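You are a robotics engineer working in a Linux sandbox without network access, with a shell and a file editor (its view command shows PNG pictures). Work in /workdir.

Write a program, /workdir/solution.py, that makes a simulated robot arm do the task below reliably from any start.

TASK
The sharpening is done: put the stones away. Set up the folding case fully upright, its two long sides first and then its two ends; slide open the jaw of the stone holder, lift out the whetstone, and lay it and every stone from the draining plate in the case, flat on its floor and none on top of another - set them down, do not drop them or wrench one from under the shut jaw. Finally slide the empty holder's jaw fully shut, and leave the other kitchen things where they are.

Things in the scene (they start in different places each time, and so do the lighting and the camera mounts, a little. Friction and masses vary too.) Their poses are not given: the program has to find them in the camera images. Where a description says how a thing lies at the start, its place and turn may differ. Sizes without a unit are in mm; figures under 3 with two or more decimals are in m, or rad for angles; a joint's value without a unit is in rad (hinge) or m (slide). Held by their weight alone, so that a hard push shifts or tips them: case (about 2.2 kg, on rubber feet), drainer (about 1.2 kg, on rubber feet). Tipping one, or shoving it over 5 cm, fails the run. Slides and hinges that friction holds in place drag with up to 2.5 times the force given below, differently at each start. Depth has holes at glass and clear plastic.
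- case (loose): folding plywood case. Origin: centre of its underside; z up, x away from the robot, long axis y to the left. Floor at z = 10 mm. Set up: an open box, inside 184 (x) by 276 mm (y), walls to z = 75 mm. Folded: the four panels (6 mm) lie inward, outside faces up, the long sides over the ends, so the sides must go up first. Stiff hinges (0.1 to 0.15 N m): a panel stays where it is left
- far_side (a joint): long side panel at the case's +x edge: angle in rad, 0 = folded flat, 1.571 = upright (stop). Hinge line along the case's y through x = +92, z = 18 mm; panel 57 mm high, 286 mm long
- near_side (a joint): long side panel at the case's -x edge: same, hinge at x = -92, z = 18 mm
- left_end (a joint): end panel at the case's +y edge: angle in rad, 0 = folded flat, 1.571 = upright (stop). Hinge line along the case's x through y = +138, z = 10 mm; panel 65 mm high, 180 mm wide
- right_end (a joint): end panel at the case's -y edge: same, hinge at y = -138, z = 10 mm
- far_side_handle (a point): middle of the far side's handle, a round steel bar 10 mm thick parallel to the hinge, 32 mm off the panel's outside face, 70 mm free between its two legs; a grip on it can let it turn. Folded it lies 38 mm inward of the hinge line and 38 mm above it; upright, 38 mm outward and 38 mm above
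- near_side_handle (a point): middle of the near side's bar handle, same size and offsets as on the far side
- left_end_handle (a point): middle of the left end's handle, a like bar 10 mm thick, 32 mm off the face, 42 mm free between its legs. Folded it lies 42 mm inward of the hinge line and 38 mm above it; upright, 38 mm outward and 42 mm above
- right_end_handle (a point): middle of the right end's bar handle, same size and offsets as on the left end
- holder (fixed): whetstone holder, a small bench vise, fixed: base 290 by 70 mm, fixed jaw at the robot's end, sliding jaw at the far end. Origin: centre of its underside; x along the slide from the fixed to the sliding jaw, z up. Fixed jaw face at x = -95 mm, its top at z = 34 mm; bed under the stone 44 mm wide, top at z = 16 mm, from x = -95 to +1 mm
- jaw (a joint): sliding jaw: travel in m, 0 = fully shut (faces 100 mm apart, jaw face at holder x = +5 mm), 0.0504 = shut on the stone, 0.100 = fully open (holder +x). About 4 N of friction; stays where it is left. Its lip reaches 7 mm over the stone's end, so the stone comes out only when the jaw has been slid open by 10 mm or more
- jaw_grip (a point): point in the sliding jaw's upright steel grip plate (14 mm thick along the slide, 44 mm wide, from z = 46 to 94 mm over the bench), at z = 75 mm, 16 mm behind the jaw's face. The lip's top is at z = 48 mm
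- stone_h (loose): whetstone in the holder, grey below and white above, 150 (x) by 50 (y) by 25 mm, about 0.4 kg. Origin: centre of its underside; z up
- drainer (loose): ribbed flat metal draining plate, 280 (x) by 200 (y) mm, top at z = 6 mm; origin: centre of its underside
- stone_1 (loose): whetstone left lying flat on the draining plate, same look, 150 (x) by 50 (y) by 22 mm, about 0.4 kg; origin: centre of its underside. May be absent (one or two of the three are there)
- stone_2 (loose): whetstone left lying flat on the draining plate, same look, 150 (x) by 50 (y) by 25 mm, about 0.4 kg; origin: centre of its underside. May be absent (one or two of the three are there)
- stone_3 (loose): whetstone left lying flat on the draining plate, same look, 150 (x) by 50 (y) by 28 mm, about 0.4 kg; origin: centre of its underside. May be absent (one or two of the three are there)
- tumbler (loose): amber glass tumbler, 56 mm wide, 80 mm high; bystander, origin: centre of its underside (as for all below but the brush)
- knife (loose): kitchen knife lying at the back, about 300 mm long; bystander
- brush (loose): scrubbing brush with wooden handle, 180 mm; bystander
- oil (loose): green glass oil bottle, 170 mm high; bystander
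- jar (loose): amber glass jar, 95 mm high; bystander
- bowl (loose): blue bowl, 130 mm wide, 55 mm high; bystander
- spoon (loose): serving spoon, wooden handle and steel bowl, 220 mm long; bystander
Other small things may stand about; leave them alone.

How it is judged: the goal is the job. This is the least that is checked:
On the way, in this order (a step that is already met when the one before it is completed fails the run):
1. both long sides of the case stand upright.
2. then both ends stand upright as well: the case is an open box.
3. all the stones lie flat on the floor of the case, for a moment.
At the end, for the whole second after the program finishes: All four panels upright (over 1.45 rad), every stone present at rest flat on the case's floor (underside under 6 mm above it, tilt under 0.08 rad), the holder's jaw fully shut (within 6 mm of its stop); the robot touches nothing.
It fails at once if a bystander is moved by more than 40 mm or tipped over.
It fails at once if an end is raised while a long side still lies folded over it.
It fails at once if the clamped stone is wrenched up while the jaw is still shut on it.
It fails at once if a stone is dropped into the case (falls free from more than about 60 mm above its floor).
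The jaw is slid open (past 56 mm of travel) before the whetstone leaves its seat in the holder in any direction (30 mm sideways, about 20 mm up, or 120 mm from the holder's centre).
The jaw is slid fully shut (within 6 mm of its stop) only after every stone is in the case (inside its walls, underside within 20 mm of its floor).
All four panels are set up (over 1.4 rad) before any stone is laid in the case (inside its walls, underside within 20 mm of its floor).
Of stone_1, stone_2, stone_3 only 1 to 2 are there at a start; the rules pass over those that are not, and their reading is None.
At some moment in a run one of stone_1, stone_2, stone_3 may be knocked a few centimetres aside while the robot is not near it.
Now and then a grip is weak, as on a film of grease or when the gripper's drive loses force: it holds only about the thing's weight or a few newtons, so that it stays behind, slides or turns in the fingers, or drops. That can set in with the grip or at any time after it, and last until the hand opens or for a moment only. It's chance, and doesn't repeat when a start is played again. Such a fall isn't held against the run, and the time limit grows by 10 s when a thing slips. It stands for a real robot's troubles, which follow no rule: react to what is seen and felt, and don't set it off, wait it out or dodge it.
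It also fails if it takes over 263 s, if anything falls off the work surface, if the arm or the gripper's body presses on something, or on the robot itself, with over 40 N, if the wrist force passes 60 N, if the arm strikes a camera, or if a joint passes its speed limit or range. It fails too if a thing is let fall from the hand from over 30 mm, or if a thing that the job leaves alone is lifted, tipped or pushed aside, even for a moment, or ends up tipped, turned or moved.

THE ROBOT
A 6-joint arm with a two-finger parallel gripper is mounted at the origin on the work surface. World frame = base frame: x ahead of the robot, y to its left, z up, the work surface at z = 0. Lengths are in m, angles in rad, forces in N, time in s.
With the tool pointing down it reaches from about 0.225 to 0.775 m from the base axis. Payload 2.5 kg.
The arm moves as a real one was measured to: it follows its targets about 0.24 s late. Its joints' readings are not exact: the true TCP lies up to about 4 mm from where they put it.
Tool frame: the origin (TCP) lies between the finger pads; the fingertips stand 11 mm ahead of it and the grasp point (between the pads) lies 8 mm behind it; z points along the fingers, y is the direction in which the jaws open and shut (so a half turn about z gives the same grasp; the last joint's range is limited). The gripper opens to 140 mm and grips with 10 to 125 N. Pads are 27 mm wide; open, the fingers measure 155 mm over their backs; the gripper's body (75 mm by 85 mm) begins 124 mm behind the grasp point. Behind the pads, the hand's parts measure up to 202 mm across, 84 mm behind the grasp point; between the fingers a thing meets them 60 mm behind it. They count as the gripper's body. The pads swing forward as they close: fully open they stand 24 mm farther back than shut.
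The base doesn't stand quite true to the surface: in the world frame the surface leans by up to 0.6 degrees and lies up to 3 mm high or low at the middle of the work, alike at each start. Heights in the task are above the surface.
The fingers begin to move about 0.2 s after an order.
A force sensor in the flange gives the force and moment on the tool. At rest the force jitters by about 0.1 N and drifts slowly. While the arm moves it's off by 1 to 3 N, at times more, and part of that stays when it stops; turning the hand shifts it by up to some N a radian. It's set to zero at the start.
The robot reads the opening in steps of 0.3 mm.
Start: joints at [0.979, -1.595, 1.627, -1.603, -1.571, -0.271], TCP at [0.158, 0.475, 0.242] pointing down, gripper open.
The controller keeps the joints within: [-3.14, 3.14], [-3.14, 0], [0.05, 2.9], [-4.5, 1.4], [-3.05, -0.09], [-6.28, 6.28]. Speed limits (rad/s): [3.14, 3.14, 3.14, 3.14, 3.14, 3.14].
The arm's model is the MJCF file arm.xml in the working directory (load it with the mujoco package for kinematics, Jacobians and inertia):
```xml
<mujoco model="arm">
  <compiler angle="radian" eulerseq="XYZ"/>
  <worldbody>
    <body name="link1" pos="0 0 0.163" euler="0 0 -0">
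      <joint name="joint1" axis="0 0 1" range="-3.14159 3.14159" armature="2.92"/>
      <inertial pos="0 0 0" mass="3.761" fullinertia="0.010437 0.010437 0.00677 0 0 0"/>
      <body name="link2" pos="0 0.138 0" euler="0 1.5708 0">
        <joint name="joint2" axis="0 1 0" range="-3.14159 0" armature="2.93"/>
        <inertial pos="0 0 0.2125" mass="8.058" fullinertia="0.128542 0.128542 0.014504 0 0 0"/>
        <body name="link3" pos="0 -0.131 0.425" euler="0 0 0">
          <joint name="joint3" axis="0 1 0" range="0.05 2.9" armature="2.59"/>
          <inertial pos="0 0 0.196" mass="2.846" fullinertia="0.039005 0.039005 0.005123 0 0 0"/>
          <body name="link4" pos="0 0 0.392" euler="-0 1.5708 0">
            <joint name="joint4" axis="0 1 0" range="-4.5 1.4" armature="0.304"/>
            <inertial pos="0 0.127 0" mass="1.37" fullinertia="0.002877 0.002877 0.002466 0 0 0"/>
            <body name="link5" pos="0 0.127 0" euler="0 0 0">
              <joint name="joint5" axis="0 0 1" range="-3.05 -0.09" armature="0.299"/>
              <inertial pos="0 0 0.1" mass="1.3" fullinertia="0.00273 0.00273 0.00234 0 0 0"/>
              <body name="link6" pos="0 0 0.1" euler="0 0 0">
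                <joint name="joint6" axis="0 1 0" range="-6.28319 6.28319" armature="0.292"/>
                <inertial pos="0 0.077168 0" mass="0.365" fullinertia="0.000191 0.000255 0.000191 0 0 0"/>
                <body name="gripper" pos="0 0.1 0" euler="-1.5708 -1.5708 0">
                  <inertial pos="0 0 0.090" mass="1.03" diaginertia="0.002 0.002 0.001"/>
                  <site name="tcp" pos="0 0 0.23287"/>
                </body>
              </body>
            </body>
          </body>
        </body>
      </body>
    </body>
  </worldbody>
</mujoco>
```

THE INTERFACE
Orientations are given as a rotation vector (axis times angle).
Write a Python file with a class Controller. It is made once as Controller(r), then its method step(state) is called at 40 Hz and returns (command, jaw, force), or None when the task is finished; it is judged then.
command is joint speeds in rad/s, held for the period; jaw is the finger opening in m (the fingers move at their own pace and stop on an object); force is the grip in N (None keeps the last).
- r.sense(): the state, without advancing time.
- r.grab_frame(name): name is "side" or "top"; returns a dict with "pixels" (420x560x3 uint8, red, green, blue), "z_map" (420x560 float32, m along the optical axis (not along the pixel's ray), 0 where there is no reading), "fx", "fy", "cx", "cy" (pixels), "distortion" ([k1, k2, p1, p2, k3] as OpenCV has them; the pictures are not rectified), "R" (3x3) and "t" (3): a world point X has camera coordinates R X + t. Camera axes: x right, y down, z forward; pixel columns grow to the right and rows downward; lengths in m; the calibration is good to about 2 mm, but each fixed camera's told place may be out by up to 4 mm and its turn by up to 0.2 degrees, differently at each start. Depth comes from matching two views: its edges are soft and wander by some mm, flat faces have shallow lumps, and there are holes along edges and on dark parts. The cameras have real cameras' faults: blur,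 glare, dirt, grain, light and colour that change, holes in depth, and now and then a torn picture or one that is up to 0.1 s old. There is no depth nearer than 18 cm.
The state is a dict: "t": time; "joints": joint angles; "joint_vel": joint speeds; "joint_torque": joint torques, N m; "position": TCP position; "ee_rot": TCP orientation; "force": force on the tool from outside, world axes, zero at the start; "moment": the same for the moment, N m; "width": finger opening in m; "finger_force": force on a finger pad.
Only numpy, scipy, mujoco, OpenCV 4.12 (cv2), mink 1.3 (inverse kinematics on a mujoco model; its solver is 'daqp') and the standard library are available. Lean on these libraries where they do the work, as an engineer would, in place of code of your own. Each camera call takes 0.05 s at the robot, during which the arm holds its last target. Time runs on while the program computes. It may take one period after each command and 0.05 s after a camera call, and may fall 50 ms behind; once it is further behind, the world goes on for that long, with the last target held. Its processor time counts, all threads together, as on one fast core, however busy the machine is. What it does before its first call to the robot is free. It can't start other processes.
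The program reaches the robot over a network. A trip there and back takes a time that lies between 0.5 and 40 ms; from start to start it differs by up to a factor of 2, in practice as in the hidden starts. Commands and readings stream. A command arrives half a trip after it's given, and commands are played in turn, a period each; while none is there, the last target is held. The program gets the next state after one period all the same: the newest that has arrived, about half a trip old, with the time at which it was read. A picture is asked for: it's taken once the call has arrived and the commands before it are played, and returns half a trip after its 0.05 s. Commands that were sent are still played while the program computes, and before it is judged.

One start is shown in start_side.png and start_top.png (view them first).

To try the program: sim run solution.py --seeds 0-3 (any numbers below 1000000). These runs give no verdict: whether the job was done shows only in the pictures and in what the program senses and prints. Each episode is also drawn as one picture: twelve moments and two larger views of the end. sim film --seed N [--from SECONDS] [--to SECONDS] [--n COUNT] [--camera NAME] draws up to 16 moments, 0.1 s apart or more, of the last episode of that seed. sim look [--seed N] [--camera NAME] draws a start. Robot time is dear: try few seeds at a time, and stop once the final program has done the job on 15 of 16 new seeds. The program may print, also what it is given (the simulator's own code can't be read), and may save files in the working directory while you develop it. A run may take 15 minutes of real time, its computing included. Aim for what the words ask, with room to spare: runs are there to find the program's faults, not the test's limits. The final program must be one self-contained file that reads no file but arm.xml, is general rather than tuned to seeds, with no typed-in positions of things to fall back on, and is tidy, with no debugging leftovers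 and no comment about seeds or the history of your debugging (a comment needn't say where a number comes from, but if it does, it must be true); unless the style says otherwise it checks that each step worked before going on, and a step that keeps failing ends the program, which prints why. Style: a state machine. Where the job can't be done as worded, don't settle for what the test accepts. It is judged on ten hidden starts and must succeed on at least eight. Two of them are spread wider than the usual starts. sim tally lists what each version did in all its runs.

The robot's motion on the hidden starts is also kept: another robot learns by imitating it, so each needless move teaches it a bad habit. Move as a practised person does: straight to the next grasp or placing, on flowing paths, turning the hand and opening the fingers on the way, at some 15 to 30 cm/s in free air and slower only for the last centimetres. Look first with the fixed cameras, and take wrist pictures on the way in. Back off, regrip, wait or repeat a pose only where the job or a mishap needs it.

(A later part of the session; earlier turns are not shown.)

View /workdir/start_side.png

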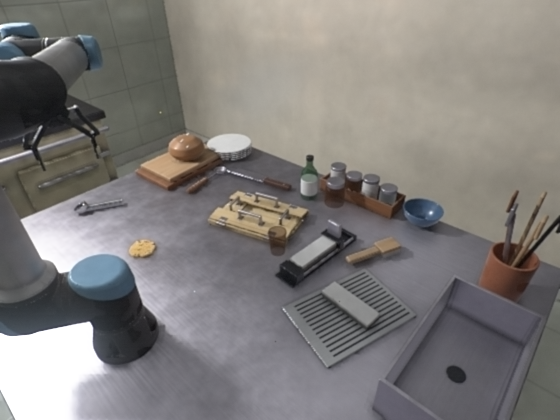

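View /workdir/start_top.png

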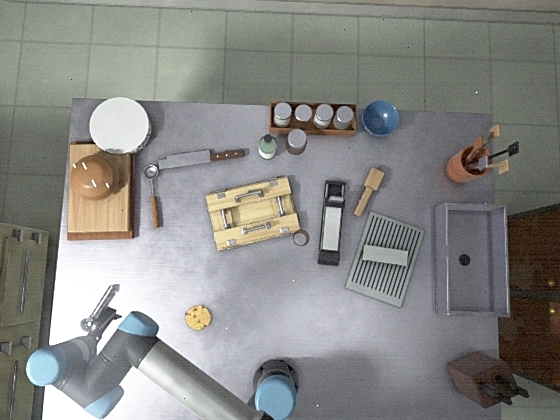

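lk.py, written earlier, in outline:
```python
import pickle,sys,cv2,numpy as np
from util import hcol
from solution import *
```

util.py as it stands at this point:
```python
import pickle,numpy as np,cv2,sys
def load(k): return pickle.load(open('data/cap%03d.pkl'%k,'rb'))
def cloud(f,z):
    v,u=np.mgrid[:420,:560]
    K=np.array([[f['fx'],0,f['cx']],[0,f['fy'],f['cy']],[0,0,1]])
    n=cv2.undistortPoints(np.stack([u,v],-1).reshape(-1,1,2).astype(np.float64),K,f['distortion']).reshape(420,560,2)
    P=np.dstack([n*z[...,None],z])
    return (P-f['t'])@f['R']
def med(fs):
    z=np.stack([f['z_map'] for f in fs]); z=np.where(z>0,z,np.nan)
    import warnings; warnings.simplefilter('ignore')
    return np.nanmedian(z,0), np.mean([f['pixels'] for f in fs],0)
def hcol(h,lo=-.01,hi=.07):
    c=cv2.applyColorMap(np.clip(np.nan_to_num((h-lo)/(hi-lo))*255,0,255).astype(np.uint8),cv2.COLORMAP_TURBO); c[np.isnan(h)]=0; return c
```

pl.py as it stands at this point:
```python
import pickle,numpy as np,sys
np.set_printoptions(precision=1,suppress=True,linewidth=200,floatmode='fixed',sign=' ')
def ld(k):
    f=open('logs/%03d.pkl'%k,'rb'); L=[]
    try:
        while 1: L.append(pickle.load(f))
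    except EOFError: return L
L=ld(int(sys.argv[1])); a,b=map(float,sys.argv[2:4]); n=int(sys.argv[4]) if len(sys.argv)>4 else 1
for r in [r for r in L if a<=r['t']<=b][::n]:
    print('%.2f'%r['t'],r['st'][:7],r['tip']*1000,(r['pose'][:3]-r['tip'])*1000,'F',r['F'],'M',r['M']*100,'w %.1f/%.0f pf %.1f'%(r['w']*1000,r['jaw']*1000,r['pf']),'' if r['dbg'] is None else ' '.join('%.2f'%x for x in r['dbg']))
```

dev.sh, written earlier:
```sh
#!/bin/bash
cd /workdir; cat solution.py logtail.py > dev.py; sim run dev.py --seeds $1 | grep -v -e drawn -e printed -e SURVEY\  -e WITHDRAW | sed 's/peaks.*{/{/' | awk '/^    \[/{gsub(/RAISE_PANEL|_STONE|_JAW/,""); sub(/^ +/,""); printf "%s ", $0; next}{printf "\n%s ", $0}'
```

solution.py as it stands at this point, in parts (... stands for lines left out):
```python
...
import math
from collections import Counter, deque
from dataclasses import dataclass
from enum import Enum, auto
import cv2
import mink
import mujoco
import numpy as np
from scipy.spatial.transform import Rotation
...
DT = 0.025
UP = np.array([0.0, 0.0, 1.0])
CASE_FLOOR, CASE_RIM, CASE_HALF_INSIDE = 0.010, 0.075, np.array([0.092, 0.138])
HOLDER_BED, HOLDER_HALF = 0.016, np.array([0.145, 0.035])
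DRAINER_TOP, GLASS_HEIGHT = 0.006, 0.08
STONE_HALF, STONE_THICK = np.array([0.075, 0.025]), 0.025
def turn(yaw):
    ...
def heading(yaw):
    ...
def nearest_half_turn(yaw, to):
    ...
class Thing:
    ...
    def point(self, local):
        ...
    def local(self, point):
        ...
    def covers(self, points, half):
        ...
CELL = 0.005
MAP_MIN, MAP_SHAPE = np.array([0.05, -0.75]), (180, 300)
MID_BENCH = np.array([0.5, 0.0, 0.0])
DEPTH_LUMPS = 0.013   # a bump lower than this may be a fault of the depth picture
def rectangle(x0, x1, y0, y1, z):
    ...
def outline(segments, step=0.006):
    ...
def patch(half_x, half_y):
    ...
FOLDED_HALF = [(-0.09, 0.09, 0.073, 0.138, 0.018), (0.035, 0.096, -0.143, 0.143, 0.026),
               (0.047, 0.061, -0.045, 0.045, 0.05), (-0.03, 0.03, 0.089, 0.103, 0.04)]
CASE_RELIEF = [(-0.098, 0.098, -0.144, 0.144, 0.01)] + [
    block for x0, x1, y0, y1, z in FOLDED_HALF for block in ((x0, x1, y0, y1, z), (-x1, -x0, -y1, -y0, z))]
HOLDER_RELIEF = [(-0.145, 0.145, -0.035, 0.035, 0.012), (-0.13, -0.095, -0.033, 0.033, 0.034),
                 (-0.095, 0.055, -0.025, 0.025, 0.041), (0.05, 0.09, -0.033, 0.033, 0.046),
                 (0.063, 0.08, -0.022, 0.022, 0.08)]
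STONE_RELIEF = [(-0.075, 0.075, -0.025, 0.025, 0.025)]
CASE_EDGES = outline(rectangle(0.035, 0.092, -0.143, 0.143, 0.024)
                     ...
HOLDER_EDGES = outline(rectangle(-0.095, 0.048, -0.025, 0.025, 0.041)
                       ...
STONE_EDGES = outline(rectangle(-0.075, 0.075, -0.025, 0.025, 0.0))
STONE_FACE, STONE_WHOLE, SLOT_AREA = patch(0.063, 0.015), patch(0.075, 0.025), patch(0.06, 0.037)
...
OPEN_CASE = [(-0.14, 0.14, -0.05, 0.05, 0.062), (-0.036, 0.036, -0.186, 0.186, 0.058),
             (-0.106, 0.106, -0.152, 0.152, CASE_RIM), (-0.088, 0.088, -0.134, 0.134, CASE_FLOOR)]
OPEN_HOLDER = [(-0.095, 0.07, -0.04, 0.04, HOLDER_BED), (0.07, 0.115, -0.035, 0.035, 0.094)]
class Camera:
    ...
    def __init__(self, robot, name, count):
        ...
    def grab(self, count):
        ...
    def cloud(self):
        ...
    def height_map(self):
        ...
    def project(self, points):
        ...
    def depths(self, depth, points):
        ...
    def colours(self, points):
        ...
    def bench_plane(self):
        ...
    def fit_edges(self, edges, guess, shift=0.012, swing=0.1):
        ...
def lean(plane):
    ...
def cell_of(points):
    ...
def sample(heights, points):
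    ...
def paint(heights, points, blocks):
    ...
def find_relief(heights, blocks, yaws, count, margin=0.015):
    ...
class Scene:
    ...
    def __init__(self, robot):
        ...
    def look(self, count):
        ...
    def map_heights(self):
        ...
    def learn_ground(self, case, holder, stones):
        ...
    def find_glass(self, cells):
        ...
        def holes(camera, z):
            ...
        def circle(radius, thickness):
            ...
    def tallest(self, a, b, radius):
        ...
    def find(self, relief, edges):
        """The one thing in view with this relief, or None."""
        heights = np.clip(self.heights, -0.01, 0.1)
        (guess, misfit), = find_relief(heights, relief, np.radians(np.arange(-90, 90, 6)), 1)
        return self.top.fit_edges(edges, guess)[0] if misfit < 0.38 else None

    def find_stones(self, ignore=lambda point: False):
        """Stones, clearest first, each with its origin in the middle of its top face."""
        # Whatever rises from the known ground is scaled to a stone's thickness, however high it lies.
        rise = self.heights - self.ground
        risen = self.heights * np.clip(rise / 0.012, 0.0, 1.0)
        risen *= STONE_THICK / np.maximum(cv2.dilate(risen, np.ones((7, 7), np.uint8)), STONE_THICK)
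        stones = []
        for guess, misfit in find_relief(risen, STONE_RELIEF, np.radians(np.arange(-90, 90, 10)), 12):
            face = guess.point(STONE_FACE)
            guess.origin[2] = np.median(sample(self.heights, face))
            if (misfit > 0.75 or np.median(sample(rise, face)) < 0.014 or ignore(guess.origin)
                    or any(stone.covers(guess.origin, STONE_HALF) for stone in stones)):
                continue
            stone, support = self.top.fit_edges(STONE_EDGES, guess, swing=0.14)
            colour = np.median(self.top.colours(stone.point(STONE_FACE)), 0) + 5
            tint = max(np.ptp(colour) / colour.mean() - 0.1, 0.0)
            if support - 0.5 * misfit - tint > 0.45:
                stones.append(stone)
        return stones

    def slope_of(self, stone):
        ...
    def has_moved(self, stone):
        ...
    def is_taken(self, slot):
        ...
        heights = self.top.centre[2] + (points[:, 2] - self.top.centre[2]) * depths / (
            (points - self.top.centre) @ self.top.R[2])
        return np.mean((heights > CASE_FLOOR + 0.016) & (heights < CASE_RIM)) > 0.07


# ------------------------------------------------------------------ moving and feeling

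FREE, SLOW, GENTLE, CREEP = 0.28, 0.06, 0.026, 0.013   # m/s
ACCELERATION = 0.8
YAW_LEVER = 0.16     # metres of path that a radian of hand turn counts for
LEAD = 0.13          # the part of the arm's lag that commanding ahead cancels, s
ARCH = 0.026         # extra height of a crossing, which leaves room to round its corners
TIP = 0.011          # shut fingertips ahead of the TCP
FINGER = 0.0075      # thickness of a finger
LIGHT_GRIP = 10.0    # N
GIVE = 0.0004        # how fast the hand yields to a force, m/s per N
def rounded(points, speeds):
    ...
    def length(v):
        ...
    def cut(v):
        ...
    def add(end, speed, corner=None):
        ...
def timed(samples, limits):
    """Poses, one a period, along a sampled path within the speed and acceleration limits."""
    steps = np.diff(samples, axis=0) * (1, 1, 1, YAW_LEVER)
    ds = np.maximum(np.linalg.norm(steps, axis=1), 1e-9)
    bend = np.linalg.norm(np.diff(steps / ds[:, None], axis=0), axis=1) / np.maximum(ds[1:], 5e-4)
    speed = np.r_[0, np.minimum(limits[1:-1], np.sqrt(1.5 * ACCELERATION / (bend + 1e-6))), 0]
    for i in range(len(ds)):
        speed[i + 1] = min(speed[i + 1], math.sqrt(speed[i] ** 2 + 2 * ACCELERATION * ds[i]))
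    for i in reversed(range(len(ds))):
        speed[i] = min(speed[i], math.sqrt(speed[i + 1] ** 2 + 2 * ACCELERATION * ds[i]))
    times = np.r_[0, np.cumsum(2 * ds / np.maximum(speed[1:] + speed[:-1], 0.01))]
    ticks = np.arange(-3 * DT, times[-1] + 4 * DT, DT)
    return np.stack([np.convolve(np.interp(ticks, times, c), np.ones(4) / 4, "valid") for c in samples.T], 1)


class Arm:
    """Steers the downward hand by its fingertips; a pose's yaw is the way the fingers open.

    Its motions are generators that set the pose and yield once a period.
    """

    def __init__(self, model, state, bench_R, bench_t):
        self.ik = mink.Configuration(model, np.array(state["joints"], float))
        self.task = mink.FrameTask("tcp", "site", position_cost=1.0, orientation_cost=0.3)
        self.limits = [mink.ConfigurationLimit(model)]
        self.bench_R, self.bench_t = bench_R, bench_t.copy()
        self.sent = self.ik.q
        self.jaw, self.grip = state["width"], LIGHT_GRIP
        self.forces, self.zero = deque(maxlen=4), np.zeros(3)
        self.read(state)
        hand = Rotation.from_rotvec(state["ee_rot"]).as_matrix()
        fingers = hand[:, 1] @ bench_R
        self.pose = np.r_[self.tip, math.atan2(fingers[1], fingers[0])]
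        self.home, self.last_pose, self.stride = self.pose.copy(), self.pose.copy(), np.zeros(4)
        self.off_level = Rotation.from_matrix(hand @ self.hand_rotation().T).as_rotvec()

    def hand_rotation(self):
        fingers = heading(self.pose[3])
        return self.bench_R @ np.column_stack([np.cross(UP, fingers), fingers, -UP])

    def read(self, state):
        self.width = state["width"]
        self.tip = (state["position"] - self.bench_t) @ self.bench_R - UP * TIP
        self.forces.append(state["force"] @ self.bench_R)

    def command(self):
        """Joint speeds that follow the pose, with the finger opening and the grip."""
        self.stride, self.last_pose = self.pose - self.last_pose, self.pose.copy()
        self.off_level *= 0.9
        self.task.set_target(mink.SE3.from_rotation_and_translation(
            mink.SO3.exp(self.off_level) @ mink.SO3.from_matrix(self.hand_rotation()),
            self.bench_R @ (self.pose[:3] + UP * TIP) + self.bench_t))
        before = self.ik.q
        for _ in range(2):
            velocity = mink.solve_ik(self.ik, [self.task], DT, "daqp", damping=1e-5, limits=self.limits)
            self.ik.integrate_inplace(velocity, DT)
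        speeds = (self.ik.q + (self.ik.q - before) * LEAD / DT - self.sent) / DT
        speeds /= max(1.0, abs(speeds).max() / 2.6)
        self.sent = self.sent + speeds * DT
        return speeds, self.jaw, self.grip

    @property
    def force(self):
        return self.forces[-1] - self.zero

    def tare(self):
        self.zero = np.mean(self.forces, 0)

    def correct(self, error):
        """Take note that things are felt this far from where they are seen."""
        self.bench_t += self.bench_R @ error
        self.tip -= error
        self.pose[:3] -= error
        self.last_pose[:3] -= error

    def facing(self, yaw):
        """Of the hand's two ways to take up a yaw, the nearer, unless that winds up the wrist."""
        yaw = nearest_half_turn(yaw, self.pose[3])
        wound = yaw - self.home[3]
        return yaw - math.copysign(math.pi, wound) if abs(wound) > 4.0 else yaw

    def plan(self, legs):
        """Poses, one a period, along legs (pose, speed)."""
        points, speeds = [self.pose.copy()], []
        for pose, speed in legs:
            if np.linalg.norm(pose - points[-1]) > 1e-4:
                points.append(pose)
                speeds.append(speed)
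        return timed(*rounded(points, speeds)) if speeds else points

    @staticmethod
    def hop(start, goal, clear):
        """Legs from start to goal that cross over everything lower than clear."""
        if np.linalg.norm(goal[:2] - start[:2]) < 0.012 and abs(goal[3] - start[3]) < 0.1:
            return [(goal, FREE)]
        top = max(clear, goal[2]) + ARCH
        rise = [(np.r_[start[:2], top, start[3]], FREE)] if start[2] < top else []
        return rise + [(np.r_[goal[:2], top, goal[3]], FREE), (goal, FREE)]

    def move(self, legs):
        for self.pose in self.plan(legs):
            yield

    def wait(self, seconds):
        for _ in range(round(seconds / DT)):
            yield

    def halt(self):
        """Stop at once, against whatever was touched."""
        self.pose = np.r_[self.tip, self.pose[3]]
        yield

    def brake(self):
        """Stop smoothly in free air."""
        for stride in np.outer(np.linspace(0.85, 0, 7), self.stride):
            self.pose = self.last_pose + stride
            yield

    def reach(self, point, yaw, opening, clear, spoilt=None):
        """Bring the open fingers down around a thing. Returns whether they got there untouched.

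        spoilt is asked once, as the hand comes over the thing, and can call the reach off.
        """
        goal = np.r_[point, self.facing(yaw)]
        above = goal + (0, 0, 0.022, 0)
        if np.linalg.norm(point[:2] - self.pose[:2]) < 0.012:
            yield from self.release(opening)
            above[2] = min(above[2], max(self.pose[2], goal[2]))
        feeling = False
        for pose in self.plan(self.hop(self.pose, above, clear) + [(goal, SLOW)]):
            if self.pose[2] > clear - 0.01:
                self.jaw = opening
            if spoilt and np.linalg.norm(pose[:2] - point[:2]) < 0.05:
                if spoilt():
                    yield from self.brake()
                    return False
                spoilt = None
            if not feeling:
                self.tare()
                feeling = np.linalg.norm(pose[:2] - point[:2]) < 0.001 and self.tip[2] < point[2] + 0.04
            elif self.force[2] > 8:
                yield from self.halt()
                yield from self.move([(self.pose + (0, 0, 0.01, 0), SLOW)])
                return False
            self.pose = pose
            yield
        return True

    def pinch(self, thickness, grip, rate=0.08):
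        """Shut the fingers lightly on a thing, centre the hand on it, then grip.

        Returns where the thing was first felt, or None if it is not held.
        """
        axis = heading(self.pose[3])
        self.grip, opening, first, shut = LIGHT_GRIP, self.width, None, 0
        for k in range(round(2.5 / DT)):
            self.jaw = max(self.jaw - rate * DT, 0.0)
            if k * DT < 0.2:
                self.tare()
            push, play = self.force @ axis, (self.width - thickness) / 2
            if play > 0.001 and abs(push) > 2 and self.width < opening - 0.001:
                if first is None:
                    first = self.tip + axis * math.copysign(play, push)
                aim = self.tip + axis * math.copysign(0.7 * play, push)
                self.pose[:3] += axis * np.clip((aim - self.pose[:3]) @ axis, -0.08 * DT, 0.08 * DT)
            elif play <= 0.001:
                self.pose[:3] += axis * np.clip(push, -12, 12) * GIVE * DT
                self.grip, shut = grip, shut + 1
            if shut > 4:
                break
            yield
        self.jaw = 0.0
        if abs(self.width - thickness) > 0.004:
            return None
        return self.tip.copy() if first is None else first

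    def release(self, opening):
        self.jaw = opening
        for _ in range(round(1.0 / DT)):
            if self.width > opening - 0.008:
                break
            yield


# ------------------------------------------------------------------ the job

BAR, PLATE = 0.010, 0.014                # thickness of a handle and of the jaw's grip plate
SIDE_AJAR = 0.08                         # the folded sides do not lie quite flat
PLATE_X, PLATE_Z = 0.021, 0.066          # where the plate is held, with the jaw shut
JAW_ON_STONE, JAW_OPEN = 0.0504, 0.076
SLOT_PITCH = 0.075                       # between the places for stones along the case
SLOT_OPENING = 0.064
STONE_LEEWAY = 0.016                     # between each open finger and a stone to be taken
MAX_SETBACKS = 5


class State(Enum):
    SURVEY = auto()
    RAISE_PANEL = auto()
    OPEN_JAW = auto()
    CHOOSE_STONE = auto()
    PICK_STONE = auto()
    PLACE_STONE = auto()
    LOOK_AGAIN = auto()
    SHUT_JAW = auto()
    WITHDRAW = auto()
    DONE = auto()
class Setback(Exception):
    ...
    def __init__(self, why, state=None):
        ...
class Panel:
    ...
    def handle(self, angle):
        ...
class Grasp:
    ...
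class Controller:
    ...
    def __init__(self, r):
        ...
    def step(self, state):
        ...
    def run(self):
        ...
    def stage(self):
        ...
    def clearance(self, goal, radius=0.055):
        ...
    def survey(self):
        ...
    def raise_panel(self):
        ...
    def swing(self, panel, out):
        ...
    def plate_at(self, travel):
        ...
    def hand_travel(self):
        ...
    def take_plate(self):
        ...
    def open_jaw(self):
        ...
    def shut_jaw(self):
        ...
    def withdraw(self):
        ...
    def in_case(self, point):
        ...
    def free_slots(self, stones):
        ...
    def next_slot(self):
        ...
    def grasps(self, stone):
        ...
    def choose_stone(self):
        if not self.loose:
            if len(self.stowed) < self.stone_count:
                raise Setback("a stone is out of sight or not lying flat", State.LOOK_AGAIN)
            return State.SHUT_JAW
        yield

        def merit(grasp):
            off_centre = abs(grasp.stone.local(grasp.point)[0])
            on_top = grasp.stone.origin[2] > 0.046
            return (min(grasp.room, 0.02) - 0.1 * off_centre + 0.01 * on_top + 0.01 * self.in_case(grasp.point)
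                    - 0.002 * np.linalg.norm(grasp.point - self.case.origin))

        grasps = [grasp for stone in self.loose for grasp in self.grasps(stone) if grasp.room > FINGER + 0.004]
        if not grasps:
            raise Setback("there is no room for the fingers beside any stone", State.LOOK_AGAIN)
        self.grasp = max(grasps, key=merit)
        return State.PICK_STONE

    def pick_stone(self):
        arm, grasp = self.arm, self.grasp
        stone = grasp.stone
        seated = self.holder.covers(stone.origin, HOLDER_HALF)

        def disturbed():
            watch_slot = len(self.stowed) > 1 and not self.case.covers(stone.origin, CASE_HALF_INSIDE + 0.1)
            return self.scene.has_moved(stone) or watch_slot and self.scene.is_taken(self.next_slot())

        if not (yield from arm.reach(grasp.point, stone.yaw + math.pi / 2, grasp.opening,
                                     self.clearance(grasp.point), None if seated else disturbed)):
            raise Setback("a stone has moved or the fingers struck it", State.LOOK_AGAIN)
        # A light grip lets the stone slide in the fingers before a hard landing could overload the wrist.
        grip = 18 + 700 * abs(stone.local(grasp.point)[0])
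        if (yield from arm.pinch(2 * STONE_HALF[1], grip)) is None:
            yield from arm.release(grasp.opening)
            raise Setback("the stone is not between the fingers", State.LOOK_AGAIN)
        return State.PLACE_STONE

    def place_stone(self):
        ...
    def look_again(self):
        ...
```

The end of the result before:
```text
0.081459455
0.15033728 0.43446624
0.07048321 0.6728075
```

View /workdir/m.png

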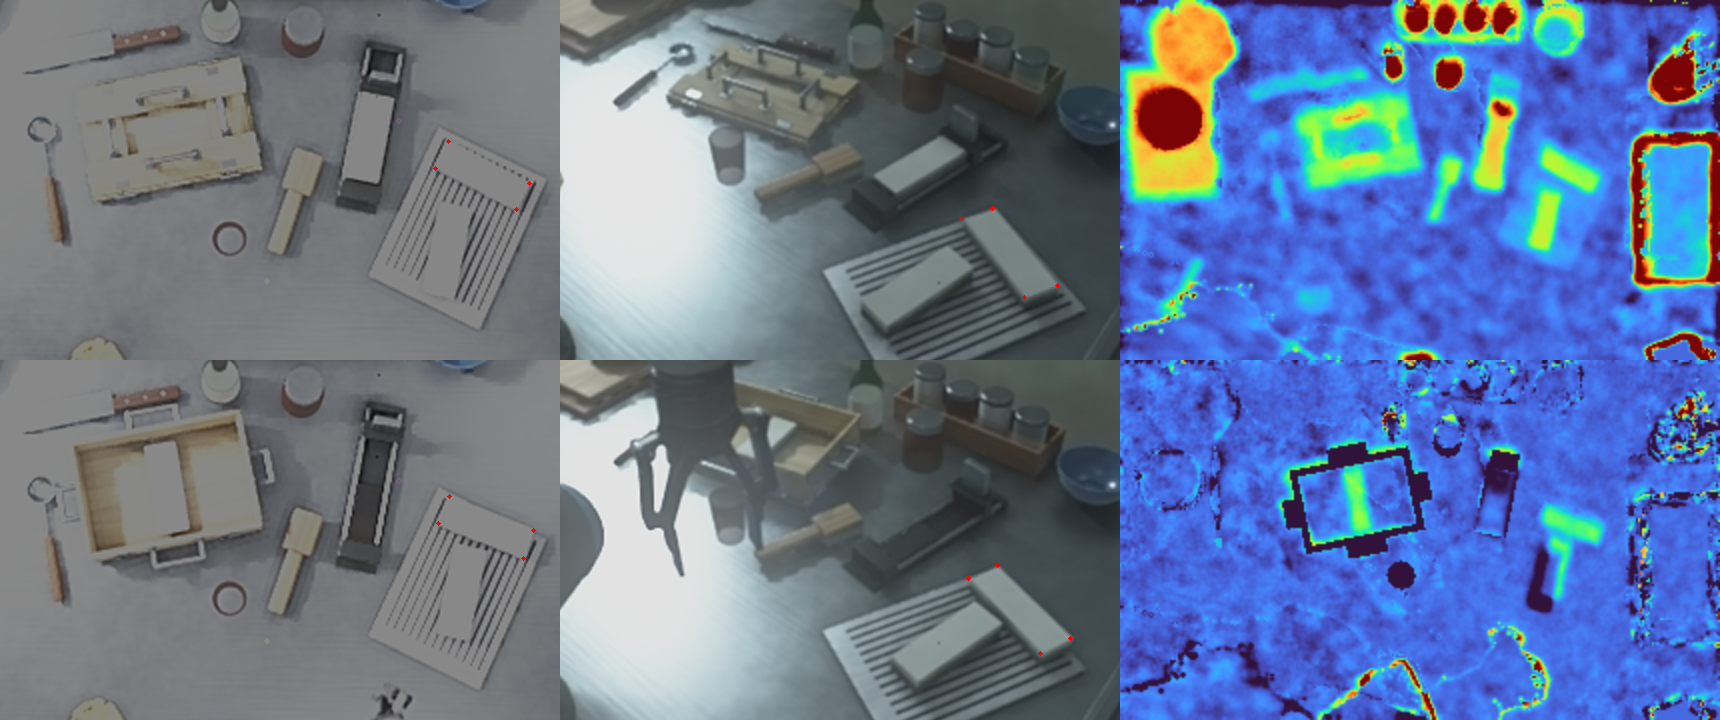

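```bash
cd /workdir && cat > st.py <<'E'
from lk import *
from util import load
import glob,os
class R:
    def __init__(s,k): s.f=load(k); s.i=0
    def grab_frame(s,n): s.i+=1; return s.f[n][s.i%6]
rows=[]
def cands(n,self,ig):
    rise = self.heights - self.ground; got=[]
    risen = self.heights * np.clip(rise / 0.012, 0.0, 1.0)
    risen *= STONE_THICK / np.maximum(cv2.dilate(risen, np.ones((7, 7), np.uint8)), STONE_THICK)
    for guess, misfit in find_relief(risen, STONE_RELIEF, np.radians(np.arange(-90, 90, 10)), 12):
        face=guess.point(STONE_FACE); r=np.median(sample(rise,face))
        guess.origin[2] = np.median(sample(self.heights, face))
        if misfit>.75 or r<.014 or ig(guess.origin) or any(s.covers(guess.origin,STONE_HALF) for s in got): continue
        stone, support = self.top.fit_edges(STONE_EDGES, guess, swing=0.14)
        s2,sup2 = self.side.fit_edges(STONE_EDGES, guess, swing=0.14)
        t=[np.ptp(c)/c.mean() for c in (np.median(cam.colours(stone.point(STONE_FACE)), 0) + 5 for cam in self.cameras)]
        sc=support-.5*misfit-max(t[0]-.1,0)
        if sc>.45 or misfit<.28: got.append(stone)
        rows.append((n,sc,misfit,support,sup2,*t,*(stone.origin*1000),np.linalg.norm(s2.origin-stone.origin)*1000))
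for k in range(24):
    sc=Scene(R(k)); c=sc.find(CASE_RELIEF,CASE_EDGES); h=sc.find(HOLDER_RELIEF,HOLDER_EDGES)
    cands('c%d'%k,sc,lambda p:p[2]>.045 or c.covers(p,CASE_HALF_INSIDE+.02) or h.covers(p,HOLDER_HALF))
for n in sorted(glob.glob('looks/0*.pkl')):
    n=n[6:-4]; sc=scene(n)
    if n[-1]!='1':
        s1=scene(n[:3]+'_1'); s1.learn_ground(s1.case,s1.holder,[Thing(*f) for f in s1.found]); sc.ground=s1.ground
    else: sc.ground=np.zeros(MAP_SHAPE,np.float32)
    cands(n,sc,lambda p:n[-1]=='1' and (p[2]>.045 or sc.case.covers(p,CASE_HALF_INSIDE+.02) or sc.holder.covers(p,HOLDER_HALF)))
f=lambda r:'%6s sc%.2f m%.2f top%.2f side%.2f tint %.2f %.2f (%4.0f %4.0f %3.0f) d%.0f'%r
A=[r for r in rows if r[1]>.45]; print(len(A),'accepted; misfit pct',np.percentile([r[2] for r in A],[50,90,100]),'side',np.percentile([r[4] for r in A],[0,10,50]),'d',np.percentile([r[-1] for r in A],[50,90,100]))
for r in sorted(A,key=lambda r:r[1])[:10]: print(f(r))
print('rejected by misfit')
for r in sorted([r for r in rows if r[1]<=.45],key=lambda r:r[2])[:25]: print(f(r))
print('rejected by side')
for r in sorted([r for r in rows if r[1]<=.45],key=lambda r:.5*r[2]-r[4])[:15]: print(f(r))
E
python st.py; python pl.py 38 35.5 36.3 2 | cut -c1-130; python pl.py 38 40.9 41.5 1 | cut -c1-130
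```

```text
179 accepted; misfit pct [0.17420322 0.29667567 0.39362907] side [0.49266353 0.60358485 0.71720952] d [ 3.42344855  7.76405095 16.87720356]
 027_2 sc0.46 m0.10 top0.51 side0.60 tint 0.00 0.10 ( 551 -348  28) d3
 027_1 sc0.47 m0.14 top0.54 side0.53 tint 0.00 0.10 ( 426 -266  32) d3
 038_1 sc0.48 m0.17 top0.56 side0.78 tint 0.00 0.10 ( 519 -376  29) d3
 012_3 sc0.50 m0.30 top0.65 side0.79 tint 0.00 0.03 ( 543  234  54) d2
 012_8 sc0.50 m0.27 top0.63 side0.77 tint 0.00 0.03 ( 542  234  55) d1
 012_7 sc0.51 m0.27 top0.64 side0.78 tint 0.00 0.04 ( 543  234  56) d3
 038_2 sc0.52 m0.13 top0.59 side0.82 tint 0.00 0.10 ( 534 -383  29) d3
 038_3 sc0.53 m0.14 top0.60 side0.82 tint 0.00 0.10 ( 534 -383  29) d3
 007_8 sc0.53 m0.36 top0.71 side0.77 tint 0.05 0.03 ( 518  -41  21) d2
 012_2 sc0.53 m0.30 top0.68 side0.61 tint 0.00 0.02 ( 539  220  33) d1
rejected by misfit
 027_3 sc0.45 m0.11 top0.50 side0.60 tint 0.00 0.10 ( 551 -347  29) d2
 038_1 sc0.41 m0.18 top0.50 side0.76 tint 0.00 0.10 ( 398 -315  32) d4
 038_3 sc0.37 m0.27 top0.51 side0.57 tint 0.00 0.06 ( 596  153  35) d10
 006_1 sc0.00 m0.33 top0.49 side0.58 tint 0.42 0.52 ( 582 -205  25) d2
    c2 sc0.27 m0.33 top0.56 side0.55 tint 0.22 0.25 ( 570 -173  23) d3
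 005_1 sc0.25 m0.34 top0.54 side0.54 tint 0.23 0.27 ( 569 -177  22) d7
 014_1 sc0.14 m0.35 top0.56 side0.39 tint 0.35 0.21 ( 589 -144  24) d6
    c5 sc0.00 m0.35 top0.48 side0.58 tint 0.41 0.51 ( 582 -205  25) d1
 028_1 sc0.03 m0.35 top0.53 side0.52 tint 0.43 0.28 ( 738 -327  22) d9
 010_3 sc0.40 m0.35 top0.58 side0.74 tint 0.01 0.10 ( 564   37  95) d4
 003_1 sc0.13 m0.36 top0.51 side0.45 tint 0.30 0.15 ( 635 -132  22) d1
 025_1 sc0.14 m0.37 top0.47 side0.49 tint 0.24 0.09 ( 776  194  15) d12
   c14 sc0.13 m0.38 top0.56 side0.40 tint 0.34 0.21 ( 589 -143  23) d7
    c6 sc-0.13 m0.38 top0.42 side0.50 tint 0.47 0.35 ( 749 -326  21) d1
 017_1 sc0.21 m0.38 top0.40 side0.53 tint 0.02 0.08 ( 941    5  42) d8
   c13 sc0.21 m0.38 top0.54 side0.56 tint 0.25 0.30 ( 596 -185  22) d7
 034_1 sc0.14 m0.39 top0.47 side0.54 tint 0.24 0.34 ( 619 -251  21) d8
    c1 sc0.11 m0.39 top0.51 side0.51 tint 0.30 0.15 ( 636 -132  22) d11
 032_1 sc0.10 m0.39 top0.30 side0.51 tint 0.03 0.03 ( 950  -65  42) d11
 035_1 sc0.10 m0.39 top0.30 side0.51 tint 0.03 0.03 ( 950  -65  42) d11
 037_1 sc0.10 m0.39 top0.30 side0.51 tint 0.03 0.03 ( 950  -65  42) d11
    c9 sc-0.08 m0.40 top0.48 side0.55 tint 0.46 0.26 ( 555 -254  22) d8
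 010_1 sc-0.06 m0.40 top0.49 side0.55 tint 0.45 0.27 ( 553 -246  22) d5
 031_1 sc0.25 m0.40 top0.45 side0.40 tint 0.06 0.05 ( 943    5  41) d3
 007_1 sc-0.12 m0.40 top0.44 side0.49 tint 0.47 0.35 ( 751 -325  21) d4
rejected by side
 038_1 sc0.41 m0.18 top0.50 side0.76 tint 0.00 0.10 ( 398 -315  32) d4
 010_3 sc0.40 m0.35 top0.58 side0.74 tint 0.01 0.10 ( 564   37  95) d4
 027_3 sc0.45 m0.11 top0.50 side0.60 tint 0.00 0.10 ( 551 -347  29) d2
 007_4 sc0.42 m0.53 top0.71 side0.78 tint 0.13 0.03 ( 518  -39  22) d5
    c4 sc0.11 m0.42 top0.60 side0.69 tint 0.37 0.43 ( 575 -226  22) d9
 002_1 sc0.11 m0.42 top0.60 side0.69 tint 0.37 0.43 ( 574 -226  21) d9
 023_1 sc0.14 m0.43 top0.54 side0.67 tint 0.28 0.31 ( 580 -106  21) d17
   c20 sc0.16 m0.43 top0.54 side0.66 tint 0.26 0.32 ( 580 -106  21) d17
 038_2 sc0.39 m0.60 top0.69 side0.75 tint 0.00 0.10 ( 425 -340  29) d2
 011_7 sc0.31 m0.50 top0.56 side0.70 tint 0.03 0.15 ( 460   82  37) d3
 011_8 sc0.32 m0.51 top0.57 side0.70 tint 0.02 0.16 ( 460   80  37) d3
    c0 sc0.05 m0.42 top0.53 side0.65 tint 0.38 0.33 ( 584 -157  23) d7
 038_3 sc0.37 m0.27 top0.51 side0.57 tint 0.00 0.06 ( 596  153  35) d10
   c23 sc-0.01 m0.41 top0.50 side0.63 tint 0.40 0.27 ( 604 -148  22) d9
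 001_1 sc0.01 m0.43 top0.51 side0.64 tint 0.38 0.35 ( 591 -162  23) d9
35.50 PICK_ST [ 533.7 -384.8   73.2] [  0.3   2.2 -27.5] F [ 0.4 -0.0 -0.0] M [-8.7  0.5  3.2] w 81.5/82 pf 0.0 
35.55 PICK_ST [ 533.8 -384.3   62.3] [  0.2   1.7 -24.1] F [ 0.6 -0.3 -0.5] M [-5.3  0.0  3.8] w 81.5/82 pf 0.0 
35.60 PICK_ST [ 533.7 -383.8   51.9] [  0.3   1.2 -19.0] F [-0.6  0.6 -0.9] M [-5.4  0.2  2.4] w 81.5/82 pf 0.0 
35.65 PICK_ST [ 533.7 -383.3   43.0] [  0.3   0.7 -13.9] F [ 0.1 -0.3 -0.5] M [-3.1 -0.4  2.7] w 81.5/82 pf 0.0 
35.70 PICK_ST [ 533.6 -383.0   36.1] [  0.4   0.4 -10.0] F [ 0.1  0.6 -0.1] M [-2.1  0.3  2.1] w 81.5/82 pf 0.0 
35.75 PICK_ST [ 533.7 -382.7   31.0] [ 0.3  0.1 -7.9] F [-0.3  0.6 -0.2] M [-5.4 -0.3  3.0] w 81.5/82 pf 0.0 
35.80 PICK_ST [ 533.8 -382.6   27.3] [ 0.2  0.0 -7.2] F [-0.4  0.4  0.5] M [-4.6  0.1  3.3] w 81.5/82 pf 0.0 
35.85 PICK_ST [ 533.8 -382.6   24.2] [ 0.0  0.0  0.0] F [-3.8  4.1 30.0] M [145.2 243.7  -1.7] w 81.5/82 pf 18.7 
35.90 PICK_ST [ 534.5 -383.2   23.4] [-0.7  0.6  0.9] F [-7.5 11.4 57.4] M [475.3 456.5 -30.1] w 81.5/82 pf 28.5 
35.95 PICK_ST [ 535.2 -383.5   23.9] [-1.4  0.9  1.3] F [-2.4  7.4 36.5] M [289.9 203.7 -19.4] w 81.5/82 pf 18.0 
36.00 PICK_ST [ 534.6 -383.2   24.2] [-0.8  0.6  3.0] F [-7.7  5.5 29.0] M [225.3 364.5  -6.8] w 81.5/82 pf 14.6 
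36.05 PICK_ST [ 534.2 -383.1   24.7] [-0.4  0.5  5.5] F [-2.7  1.0  9.9] M [  52.8  113.5    1.5] w 81.5/82 pf 4.7 
36.10 PICK_ST [ 534.0 -382.8   25.4] [-0.1  0.2  7.2] F [-0.1  0.5 -1.0] M [-3.6 -0.2  2.5] w 81.5/82 pf 0.0 
36.15 PICK_ST [ 533.8 -382.5   27.4] [ 0.0 -0.1  6.5] F [-0.8 -0.1 -0.7] M [-4.2  0.3  3.5] w 81.5/82 pf 0.0 
36.20 PICK_ST [ 533.9 -382.6   30.2] [-0.0 -0.0  4.0] F [-0.7 -0.1  0.3] M [-3.9  0.8  2.4] w 81.5/82 pf 0.0 
36.25 LOOK_AG [ 533.9 -382.7   32.4] [-0.1  0.1  1.9] F [-1.1 -0.2  0.9] M [-4.9 -0.0  4.3] w 81.5/82 pf 0.0 
36.30 LOOK_AG [ 534.0 -382.7   33.7] [-0.1  0.1  1.4] F [-0.6  0.2  0.3] M [-4.5  0.0  3.0] w 81.5/82 pf 0.0 
40.90 PICK_ST [ 535.0 -383.1   85.5] [ -1.0   0.5 -26.9] F [-0.1  0.0 -0.2] M [-15.1 -13.3   4.2] w 89.5/90 pf 0.0 
40.92 PICK_ST [ 535.5 -383.5   80.9] [ -1.5   0.9 -27.5] F [-0.4  0.5 -0.2] M [-13.0 -10.1   3.5] w 89.5/90 pf 0.0 
40.95 PICK_ST [ 535.7 -383.7   75.9] [ -1.7   1.1 -27.3] F [-0.4  0.9  0.6] M [-10.1  -6.1   2.7] w 89.5/90 pf 0.0 
40.98 PICK_ST [ 535.7 -383.7   70.6] [ -1.7   1.1 -26.3] F [-0.4 -0.2  0.7] M [-8.4 -3.4  4.1] w 89.5/90 pf 0.0 
41.00 PICK_ST [ 535.6 -383.7   65.2] [ -1.6   1.1 -24.7] F [-0.3 -0.2 -0.7] M [-6.0 -1.7  2.5] w 89.5/90 pf 0.0 
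41.02 PICK_ST [ 535.4 -383.5   59.8] [ -1.4   0.9 -22.6] F [ 0.3 -0.1 -0.7] M [-7.7 -0.6  2.6] w 89.5/90 pf 0.0 
41.05 PICK_ST [ 535.2 -383.3   54.7] [ -1.2   0.7 -20.2] F [-0.4 -0.5 -1.1] M [-5.9 -0.9  3.4] w 89.5/90 pf 0.0 
41.08 PICK_ST [ 535.0 -383.2   49.8] [ -1.0   0.6 -17.6] F [ 0.7 -0.2  0.4] M [-4.5 -0.0  2.5] w 89.5/90 pf 0.0 
41.10 PICK_ST [ 534.8 -383.0   45.3] [ -0.8   0.4 -15.0] F [-1.0  0.6 -0.8] M [-4.9 -1.4  4.3] w 89.5/90 pf 0.0 
41.12 PICK_ST [ 534.6 -382.8   41.3] [ -0.6   0.2 -12.7] F [ 0.1  0.3 -0.7] M [-4.0  0.4  3.3] w 89.5/90 pf 0.0 
41.15 PICK_ST [ 534.4 -382.8   37.9] [ -0.4   0.2 -10.8] F [ 0.3 -0.2 -0.9] M [-4.6  0.9  4.3] w 89.5/90 pf 0.0 
41.17 PICK_ST [ 534.3 -382.7   34.9] [-0.3  0.1 -9.3] F [-0.4  0.9 -0.9] M [-3.7 -1.0  3.8] w 89.5/90 pf 0.0 
41.20 PICK_ST [ 534.2 -382.6   32.2] [-0.2 -0.0 -8.2] F [ 0.1  0.0 -0.7] M [-5.0  0.7  3.4] w 89.5/90 pf 0.0 
41.23 PICK_ST [ 534.1 -382.5   30.1] [-0.1 -0.1 -7.5] F [-0.2  0.0 -0.4] M [-2.4 -0.0  2.4] w 89.5/90 pf 0.0 
41.25 PICK_ST [ 534.1 -382.5   28.3] [-0.1 -0.1 -7.2] F [-0.4  0.5 -0.1] M [-4.4  0.2  3.7] w 89.5/90 pf 0.0 
41.27 PICK_ST [ 534.1 -382.6   26.6] [-0.1 -0.0 -7.0] F [-0.4  0.8 -0.7] M [-4.9  1.4  3.1] w 89.5/90 pf 0.0 
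41.30 PICK_ST [ 534.0 -382.5   25.1] [-0.0 -0.1 -7.0] F [-0.7  0.8 -0.5] M [-5.7 -1.7  3.9] w 89.5/90 pf 0.0 
41.33 PICK_ST [ 534.1 -382.6   23.6] [-0.1 -0.0 -7.0] F [-0.8  0.5  0.5] M [-3.7 -1.0  3.8] w 89.5/90 pf 0.0 
41.35 PICK_ST [ 534.1 -382.6   22.4] [ 0.0  0.0  0.0] F [-3.3  6.2 42.3] M [297.5 297.3 -18.0] w 89.5/90 pf 22.2 
41.38 PICK_ST [ 534.4 -382.9   22.1] [-0.3  0.3  0.2] F [-8.6 13.0 54.3] M [509.8 524.4 -27.5] w 89.8/90 pf 27.3 
41.40 PICK_ST [ 534.7 -383.1   21.9] [-0.6  0.5  0.6] F [-10.1  16.4  68.8] M [642.7 622.4 -39.0] w 89.8/90 pf 34.0
```

```bash
cd /workdir && cp solution.py keep.py && python - <<'E'
s=open('solution.py').read()
def rep(a,b):
    global s
    assert s.count(a)==1,a
    s=s.replace(a,b)
rep('''            if support - 0.5 * misfit - tint > 0.45:
''','''            # Glare can merge a white stone with the plate under it, so a clean relief is proof enough.
            if misfit + tint < 0.3 or support - 0.5 * misfit - tint > 0.45:
''')
rep("FREE, SLOW, GENTLE, CREEP = 0.28, 0.06, 0.026, 0.013   # m/s","FREE, SLOW, WARY, GENTLE, CREEP = 0.28, 0.06, 0.035, 0.026, 0.013   # m/s")
rep("def reach(self, point, yaw, opening, clear, spoilt=None):","def reach(self, point, yaw, opening, clear, last_speed=SLOW, spoilt=None):")
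rep("self.hop(self.pose, above, clear) + [(goal, SLOW)]","self.hop(self.pose, above, clear) + [(goal, last_speed)]")
rep("self.clearance(grasp.point), None if seated else disturbed)):","self.clearance(grasp.point), WARY, None if seated else disturbed)):")
rep('''            return (min(grasp.room, 0.02) - 0.1 * off_centre + 0.01 * on_top + 0.01 * self.in_case(grasp.point)
                    - 0.002 * np.linalg.norm(grasp.point - self.case.origin))''','''            return (min(grasp.room, 0.02) + 0.05 * grasp.room - 0.1 * off_centre + 0.01 * on_top
                    + 0.01 * self.in_case(grasp.point) - 0.002 * np.linalg.norm(grasp.point - self.case.origin))''')
open('solution.py','w').write(s)
E
awk 'length>120' solution.py; ./dev.sh 5000; sim tally dev.py | tail -1
# bump test: aim a finger at the top of the stone once
(cat solution.py logtail.py; cat <<'E'
_C2=Controller
class Controller(_C2):
    def pick_stone(self):
        g=self.grasp; g.point=g.point+0.03*heading(g.stone.yaw+math.pi/2)
        return super().pick_stone()
    def step(self,state):
        if self.state.name=='LOOK_AGAIN': return None
        return super().step(state)
    def raise_panel(self):
        yield
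        self.loose=[s for s in _S]; return State.CHOOSE_STONE
_S=[]; _lg=Scene.learn_ground
def _l(self,c,h,s): _S[:]=s; _lg(self,c,h,s)
Scene.learn_ground=_l
E
) > dev.py; sim run dev.py --seeds 5000,5001 | grep -v -e drawn -e printed
```

```text

seed 5000: ran (58.48 s, 1.17 s of it while the program computed) 
  {'wrist_N': 20.91, 'joint_speed': 0.49} 
    log 39 [7.2]   [11.7]   [16.9]   [21.8]   [25.5] OPEN  [25.6] CHOOSE  [28.9] PICK  [32.8] PLACE  [32.9] CHOOSE  [37.2] PICK  [42.1] PLACE  [42.1] CHOOSE  [46.9] PICK  [51.3] PLACE  [56.4] SHUT  
    Done: the case is up, 3 stones lie in it and the jaw is shut. 
1 run version 27, dev.py as it stands: 1 runs, on seeds 5000; peak wrist force 21 N, highest fall 0 mm, largest shift of a thing to be left alone 0 mm
seed 5000: ran (6.95 s, 0.71 s of it while the program computed)
  peaks (forces smoothed over 0.04 s; joint_speed as a share of its limit): {'wrist_N': 37.38, 'joint_speed': 0.3}
    log 40
    [1.1] SURVEY 
    [1.1] RAISE_PANEL 
    [1.1] CHOOSE_STONE 
    PICK_STONE: a stone has moved or the fingers struck it
    [5.6] PICK_STONE 
seed 5001: ran (6.47 s, 0.67 s of it while the program computed)
  peaks (forces smoothed over 0.04 s; joint_speed as a share of its limit): {'wrist_N': 43.26, 'joint_speed': 0.32}
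    log 41
    [1.1] SURVEY 
    [1.1] RAISE_PANEL 
    [1.1] CHOOSE_STONE 
    PICK_STONE: a stone has moved or the fingers struck it
    [5.1] PICK_STONE 
2 run
```

```bash
cd /workdir && python - <<'E'
s=open('solution.py').read()
a="            # Glare can merge"
s=s.replace(a,"            NOTES.append((misfit+tint, support-0.5*misfit-tint, guess.origin, np.linalg.norm(stone.origin-guess.origin)))\n"+a)
a="        return self.top.fit_edges(edges, guess)[0] if"
s=s.replace(a,"        f,su=self.top.fit_edges(edges, guess); N2.append('m%.2f s%.2f d%.0f'%(misfit,su,1000*np.linalg.norm(f.origin-guess.origin)))\n"+a)
s+='''
NOTES=[]; N2=[]
_C=Controller
class Controller(_C):
    def step(self,state):
        super().step(state)
        ok=[n for n in NOTES if n[0]<.3 or n[1]>.45]; no=[n for n in NOTES if not(n[0]<.3 or n[1]>.45)]
        print('R',' | '.join(N2),'| OK',' '.join('[%.2f %.2f d%.0f]'%(n[0],n[1],n[3]*1000) for n in ok),'NO %.2f %.2f'%(min([n[0] for n in no]+[9]),max([n[1] for n in no]+[-9])))
        return None
'''
open('surv.py','w').write(s)
E
sim run surv.py --seeds 200-259 | grep -e '^seed.*ran' -e ' R ' -e SURVEY | awk '/^seed/{printf "%s ",$2;next}{print}'
```

```text
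200:     R m0.18 s0.65 d4 | m0.08 s0.72 d3 | OK [0.23 0.67 d1] [0.23 0.66 d3] NO 0.65 0.13
201:     R m0.18 s0.64 d5 | m0.09 s0.73 d4 | OK [0.15 0.72 d8] [0.17 0.69 d5] NO 0.44 0.18
202:     R m0.18 s0.67 d6 | m0.13 s0.71 d5 | OK [0.10 0.60 d2] NO 0.73 0.02
203:     R m0.16 s0.57 d1 | m0.10 s0.71 d1 | OK [0.21 0.66 d6] NO 0.76 -0.04
204:     R m0.17 s0.57 d4 | m0.10 s0.77 d5 | OK [0.19 0.71 d4] NO 0.77 0.03
205:     R m0.16 s0.67 d3 | m0.10 s0.74 d4 | OK [0.12 0.69 d4] NO 0.41 0.25
206:     R m0.17 s0.57 d2 | m0.08 s0.78 d3 | OK [0.23 0.67 d5] NO 0.73 0.03
207:     R m0.19 s0.66 d3 | m0.13 s0.76 d5 | OK [0.19 0.63 d2] [0.19 0.68 d5] NO 0.63 -0.02
208:     R m0.17 s0.62 d1 | m0.06 s0.76 d1 | OK [0.16 0.70 d6] NO 0.50 0.14
209:     R m0.19 s0.64 d4 | m0.13 s0.77 d4 | OK [0.15 0.74 d2] [0.27 0.67 d3] NO 0.44 0.21
210:     R m0.18 s0.61 d3 | m0.06 s0.74 d2 | OK [0.20 0.41 d6] [0.22 0.60 d1] NO 0.49 0.29
211:     R m0.18 s0.66 d4 | m0.07 s0.72 d2 | OK [0.20 0.75 d6] NO 0.60 0.15
212:     R m0.15 s0.67 d4 | m0.07 s0.77 d3 | OK [0.16 0.75 d1] NO 0.70 0.00
213:     R m0.16 s0.55 d2 | m0.10 s0.71 d2 | OK [0.26 0.65 d2] [0.30 0.63 d4] NO 0.59 0.00
214:     R m0.16 s0.63 d1 | m0.06 s0.73 d2 | OK [0.16 0.70 d4] NO 0.43 0.14
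215:     R m0.21 s0.59 d6 | m0.10 s0.68 d3 | OK [0.19 0.67 d5] NO 0.42 0.19
216:     R m0.15 s0.64 d2 | m0.07 s0.75 d2 | OK [0.17 0.71 d2] NO 0.85 -0.14
217:     R m0.17 s0.65 d3 | m0.09 s0.77 d3 | OK [0.18 0.71 d4] NO 0.45 0.12
218:     R m0.15 s0.67 d3 | m0.05 s0.77 d1 | OK [0.16 0.76 d1] NO 0.42 0.10
219:     R m0.16 s0.55 d5 | m0.10 s0.76 d6 | OK [0.12 0.75 d3] [0.17 0.70 d5] NO 0.31 0.30
220:     R m0.18 s0.62 d1 | m0.08 s0.75 d3 | OK [0.18 0.71 d5] NO 0.75 -0.02
221:     R m0.20 s0.68 d6 | m0.12 s0.78 d6 | OK [0.15 0.73 d6] [0.18 0.73 d6] NO 0.51 0.15
222:     R m0.23 s0.55 d5 | m0.09 s0.75 d4 | OK [0.18 0.73 d4] NO 0.72 0.04
223:     R m0.15 s0.61 d2 | m0.10 s0.74 d2 | OK [0.13 0.71 d1] NO 0.67 -0.07
224:     R m0.16 s0.62 d2 | m0.08 s0.75 d4 | OK [0.18 0.61 d0] [0.20 0.67 d4] NO 0.36 0.13
225:     R m0.16 s0.64 d7 | m0.09 s0.73 d2 | OK [0.23 0.66 d1] NO 0.49 0.08
226:     R m0.17 s0.68 d1 | m0.11 s0.75 d1 | OK [0.18 0.68 d4] NO 0.49 0.26
227:     R m0.18 s0.66 d1 | m0.09 s0.77 d4 | OK [0.26 0.63 d4] NO 0.55 0.09
228:     R m0.19 s0.68 d2 | m0.06 s0.78 d1 | OK [0.25 0.67 d7] NO 0.49 0.26
229:     R m0.17 s0.67 d2 | m0.09 s0.78 d5 | OK [0.21 0.68 d6] [0.22 0.67 d4] NO 0.52 0.05
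230:     R m0.19 s0.70 d2 | m0.08 s0.76 d2 | OK [0.19 0.72 d5] NO 0.69 -0.04
231:     R m0.16 s0.62 d3 | m0.10 s0.72 d2 | OK [0.14 0.63 d1] [0.17 0.69 d2] NO 0.47 0.13
232:     R m0.15 s0.64 d4 | m0.10 s0.72 d2 | OK [0.14 0.70 d7] [0.23 0.67 d4] NO 0.73 -0.10
233:     R m0.16 s0.59 d5 | m0.08 s0.76 d2 | OK [0.17 0.70 d5] NO 0.65 0.00
234:     R m0.19 s0.61 d4 | m0.07 s0.75 d4 | OK [0.20 0.66 d1] NO 0.51 0.21
235:     R m0.17 s0.65 d2 | m0.08 s0.76 d4 | OK [0.14 0.74 d4] [0.15 0.76 d2] NO 0.69 0.04
236:     R m0.14 s0.62 d6 | m0.06 s0.70 d3 | OK [0.19 0.66 d4] NO 0.67 -0.01
237:     R m0.13 s0.63 d5 | m0.12 s0.70 d2 | OK [0.20 0.66 d0] NO 0.44 0.17
238:     R m0.16 s0.68 d5 | m0.10 s0.75 d3 | OK [0.16 0.75 d2] NO 0.47 0.18
239:     R m0.16 s0.27 d3 | m0.10 s0.58 d2 | OK [0.14 0.50 d2] NO 0.49 0.18
240:     R m0.19 s0.68 d3 | m0.09 s0.75 d4 | OK [0.24 0.66 d6] [0.25 0.67 d5] NO 0.48 0.12
241:     R m0.17 s0.67 d3 | m0.06 s0.77 d2 | OK [0.16 0.74 d2] [0.20 0.72 d2] NO 0.54 0.21
242:     R m0.19 s0.61 d2 | m0.06 s0.74 d2 | OK [0.14 0.72 d3] [0.15 0.67 d3] NO 0.48 0.21
243:     R m0.20 s0.46 d7 | m0.09 s0.69 d3 | OK [0.22 0.58 d4] [0.28 0.53 d5] NO 0.46 0.17
244:     R m0.18 s0.57 d4 | m0.14 s0.76 d2 | OK [0.15 0.69 d1] [0.18 0.64 d6] NO 0.52 0.18
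245:     R m0.20 s0.59 d4 | m0.10 s0.72 d5 | OK [0.18 0.70 d4] [0.20 0.71 d2] NO 0.76 -0.03
246:     R m0.18 s0.60 d1 | m0.11 s0.74 d1 | OK [0.19 0.68 d2] NO 0.75 0.04
247:     R m0.18 s0.47 d6 | m0.09 s0.74 d5 | OK [0.19 0.58 d3] NO 0.44 0.17
248:     R m0.16 s0.66 d3 | m0.07 s0.77 d3 | OK [0.14 0.78 d3] [0.15 0.75 d2] NO 0.47 0.19
249:     R m0.20 s0.64 d3 | m0.07 s0.74 d7 | OK [0.11 0.74 d4] [0.14 0.72 d3] NO 0.74 0.03
250:     R m0.19 s0.61 d0 | m0.06 s0.73 d5 | OK [0.17 0.64 d2] [0.19 0.63 d5] NO 0.72 0.03
251:     R m0.19 s0.52 d1 | m0.07 s0.73 d3 | OK [0.17 0.70 d1] [0.19 0.69 d1] NO 0.72 0.01
252:     R m0.18 s0.65 d5 | m0.15 s0.73 d2 | OK [0.14 0.71 d4] NO 0.77 -0.03
253:     R m0.16 s0.67 d5 | m0.11 s0.74 d1 | OK [0.14 0.66 d3] [0.15 0.68 d3] NO 0.43 0.24
254:     R m0.18 s0.58 d5 | m0.09 s0.63 d3 | OK [0.14 0.71 d1] [0.17 0.66 d3] NO 0.66 0.05
255:     R m0.23 s0.62 d6 | m0.09 s0.76 d6 | OK [0.15 0.68 d4] [0.21 0.58 d4] NO 0.72 -0.06
256:     R m0.17 s0.67 d4 | m0.11 s0.74 d1 | OK [0.18 0.70 d3] [0.20 0.65 d4] NO 0.73 0.10
257:     R m0.18 s0.59 d1 | m0.09 s0.73 d2 | OK [0.16 0.68 d4] NO 0.46 0.06
258:     R m0.20 s0.67 d4 | m0.08 s0.76 d2 | OK [0.24 0.58 d5] [0.27 0.60 d6] NO 0.59 0.07
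259:     R m0.14 s0.61 d5 | m0.11 s0.72 d1 | OK [0.17 0.69 d2] [0.20 0.70 d1] NO 0.92 -0.22
```

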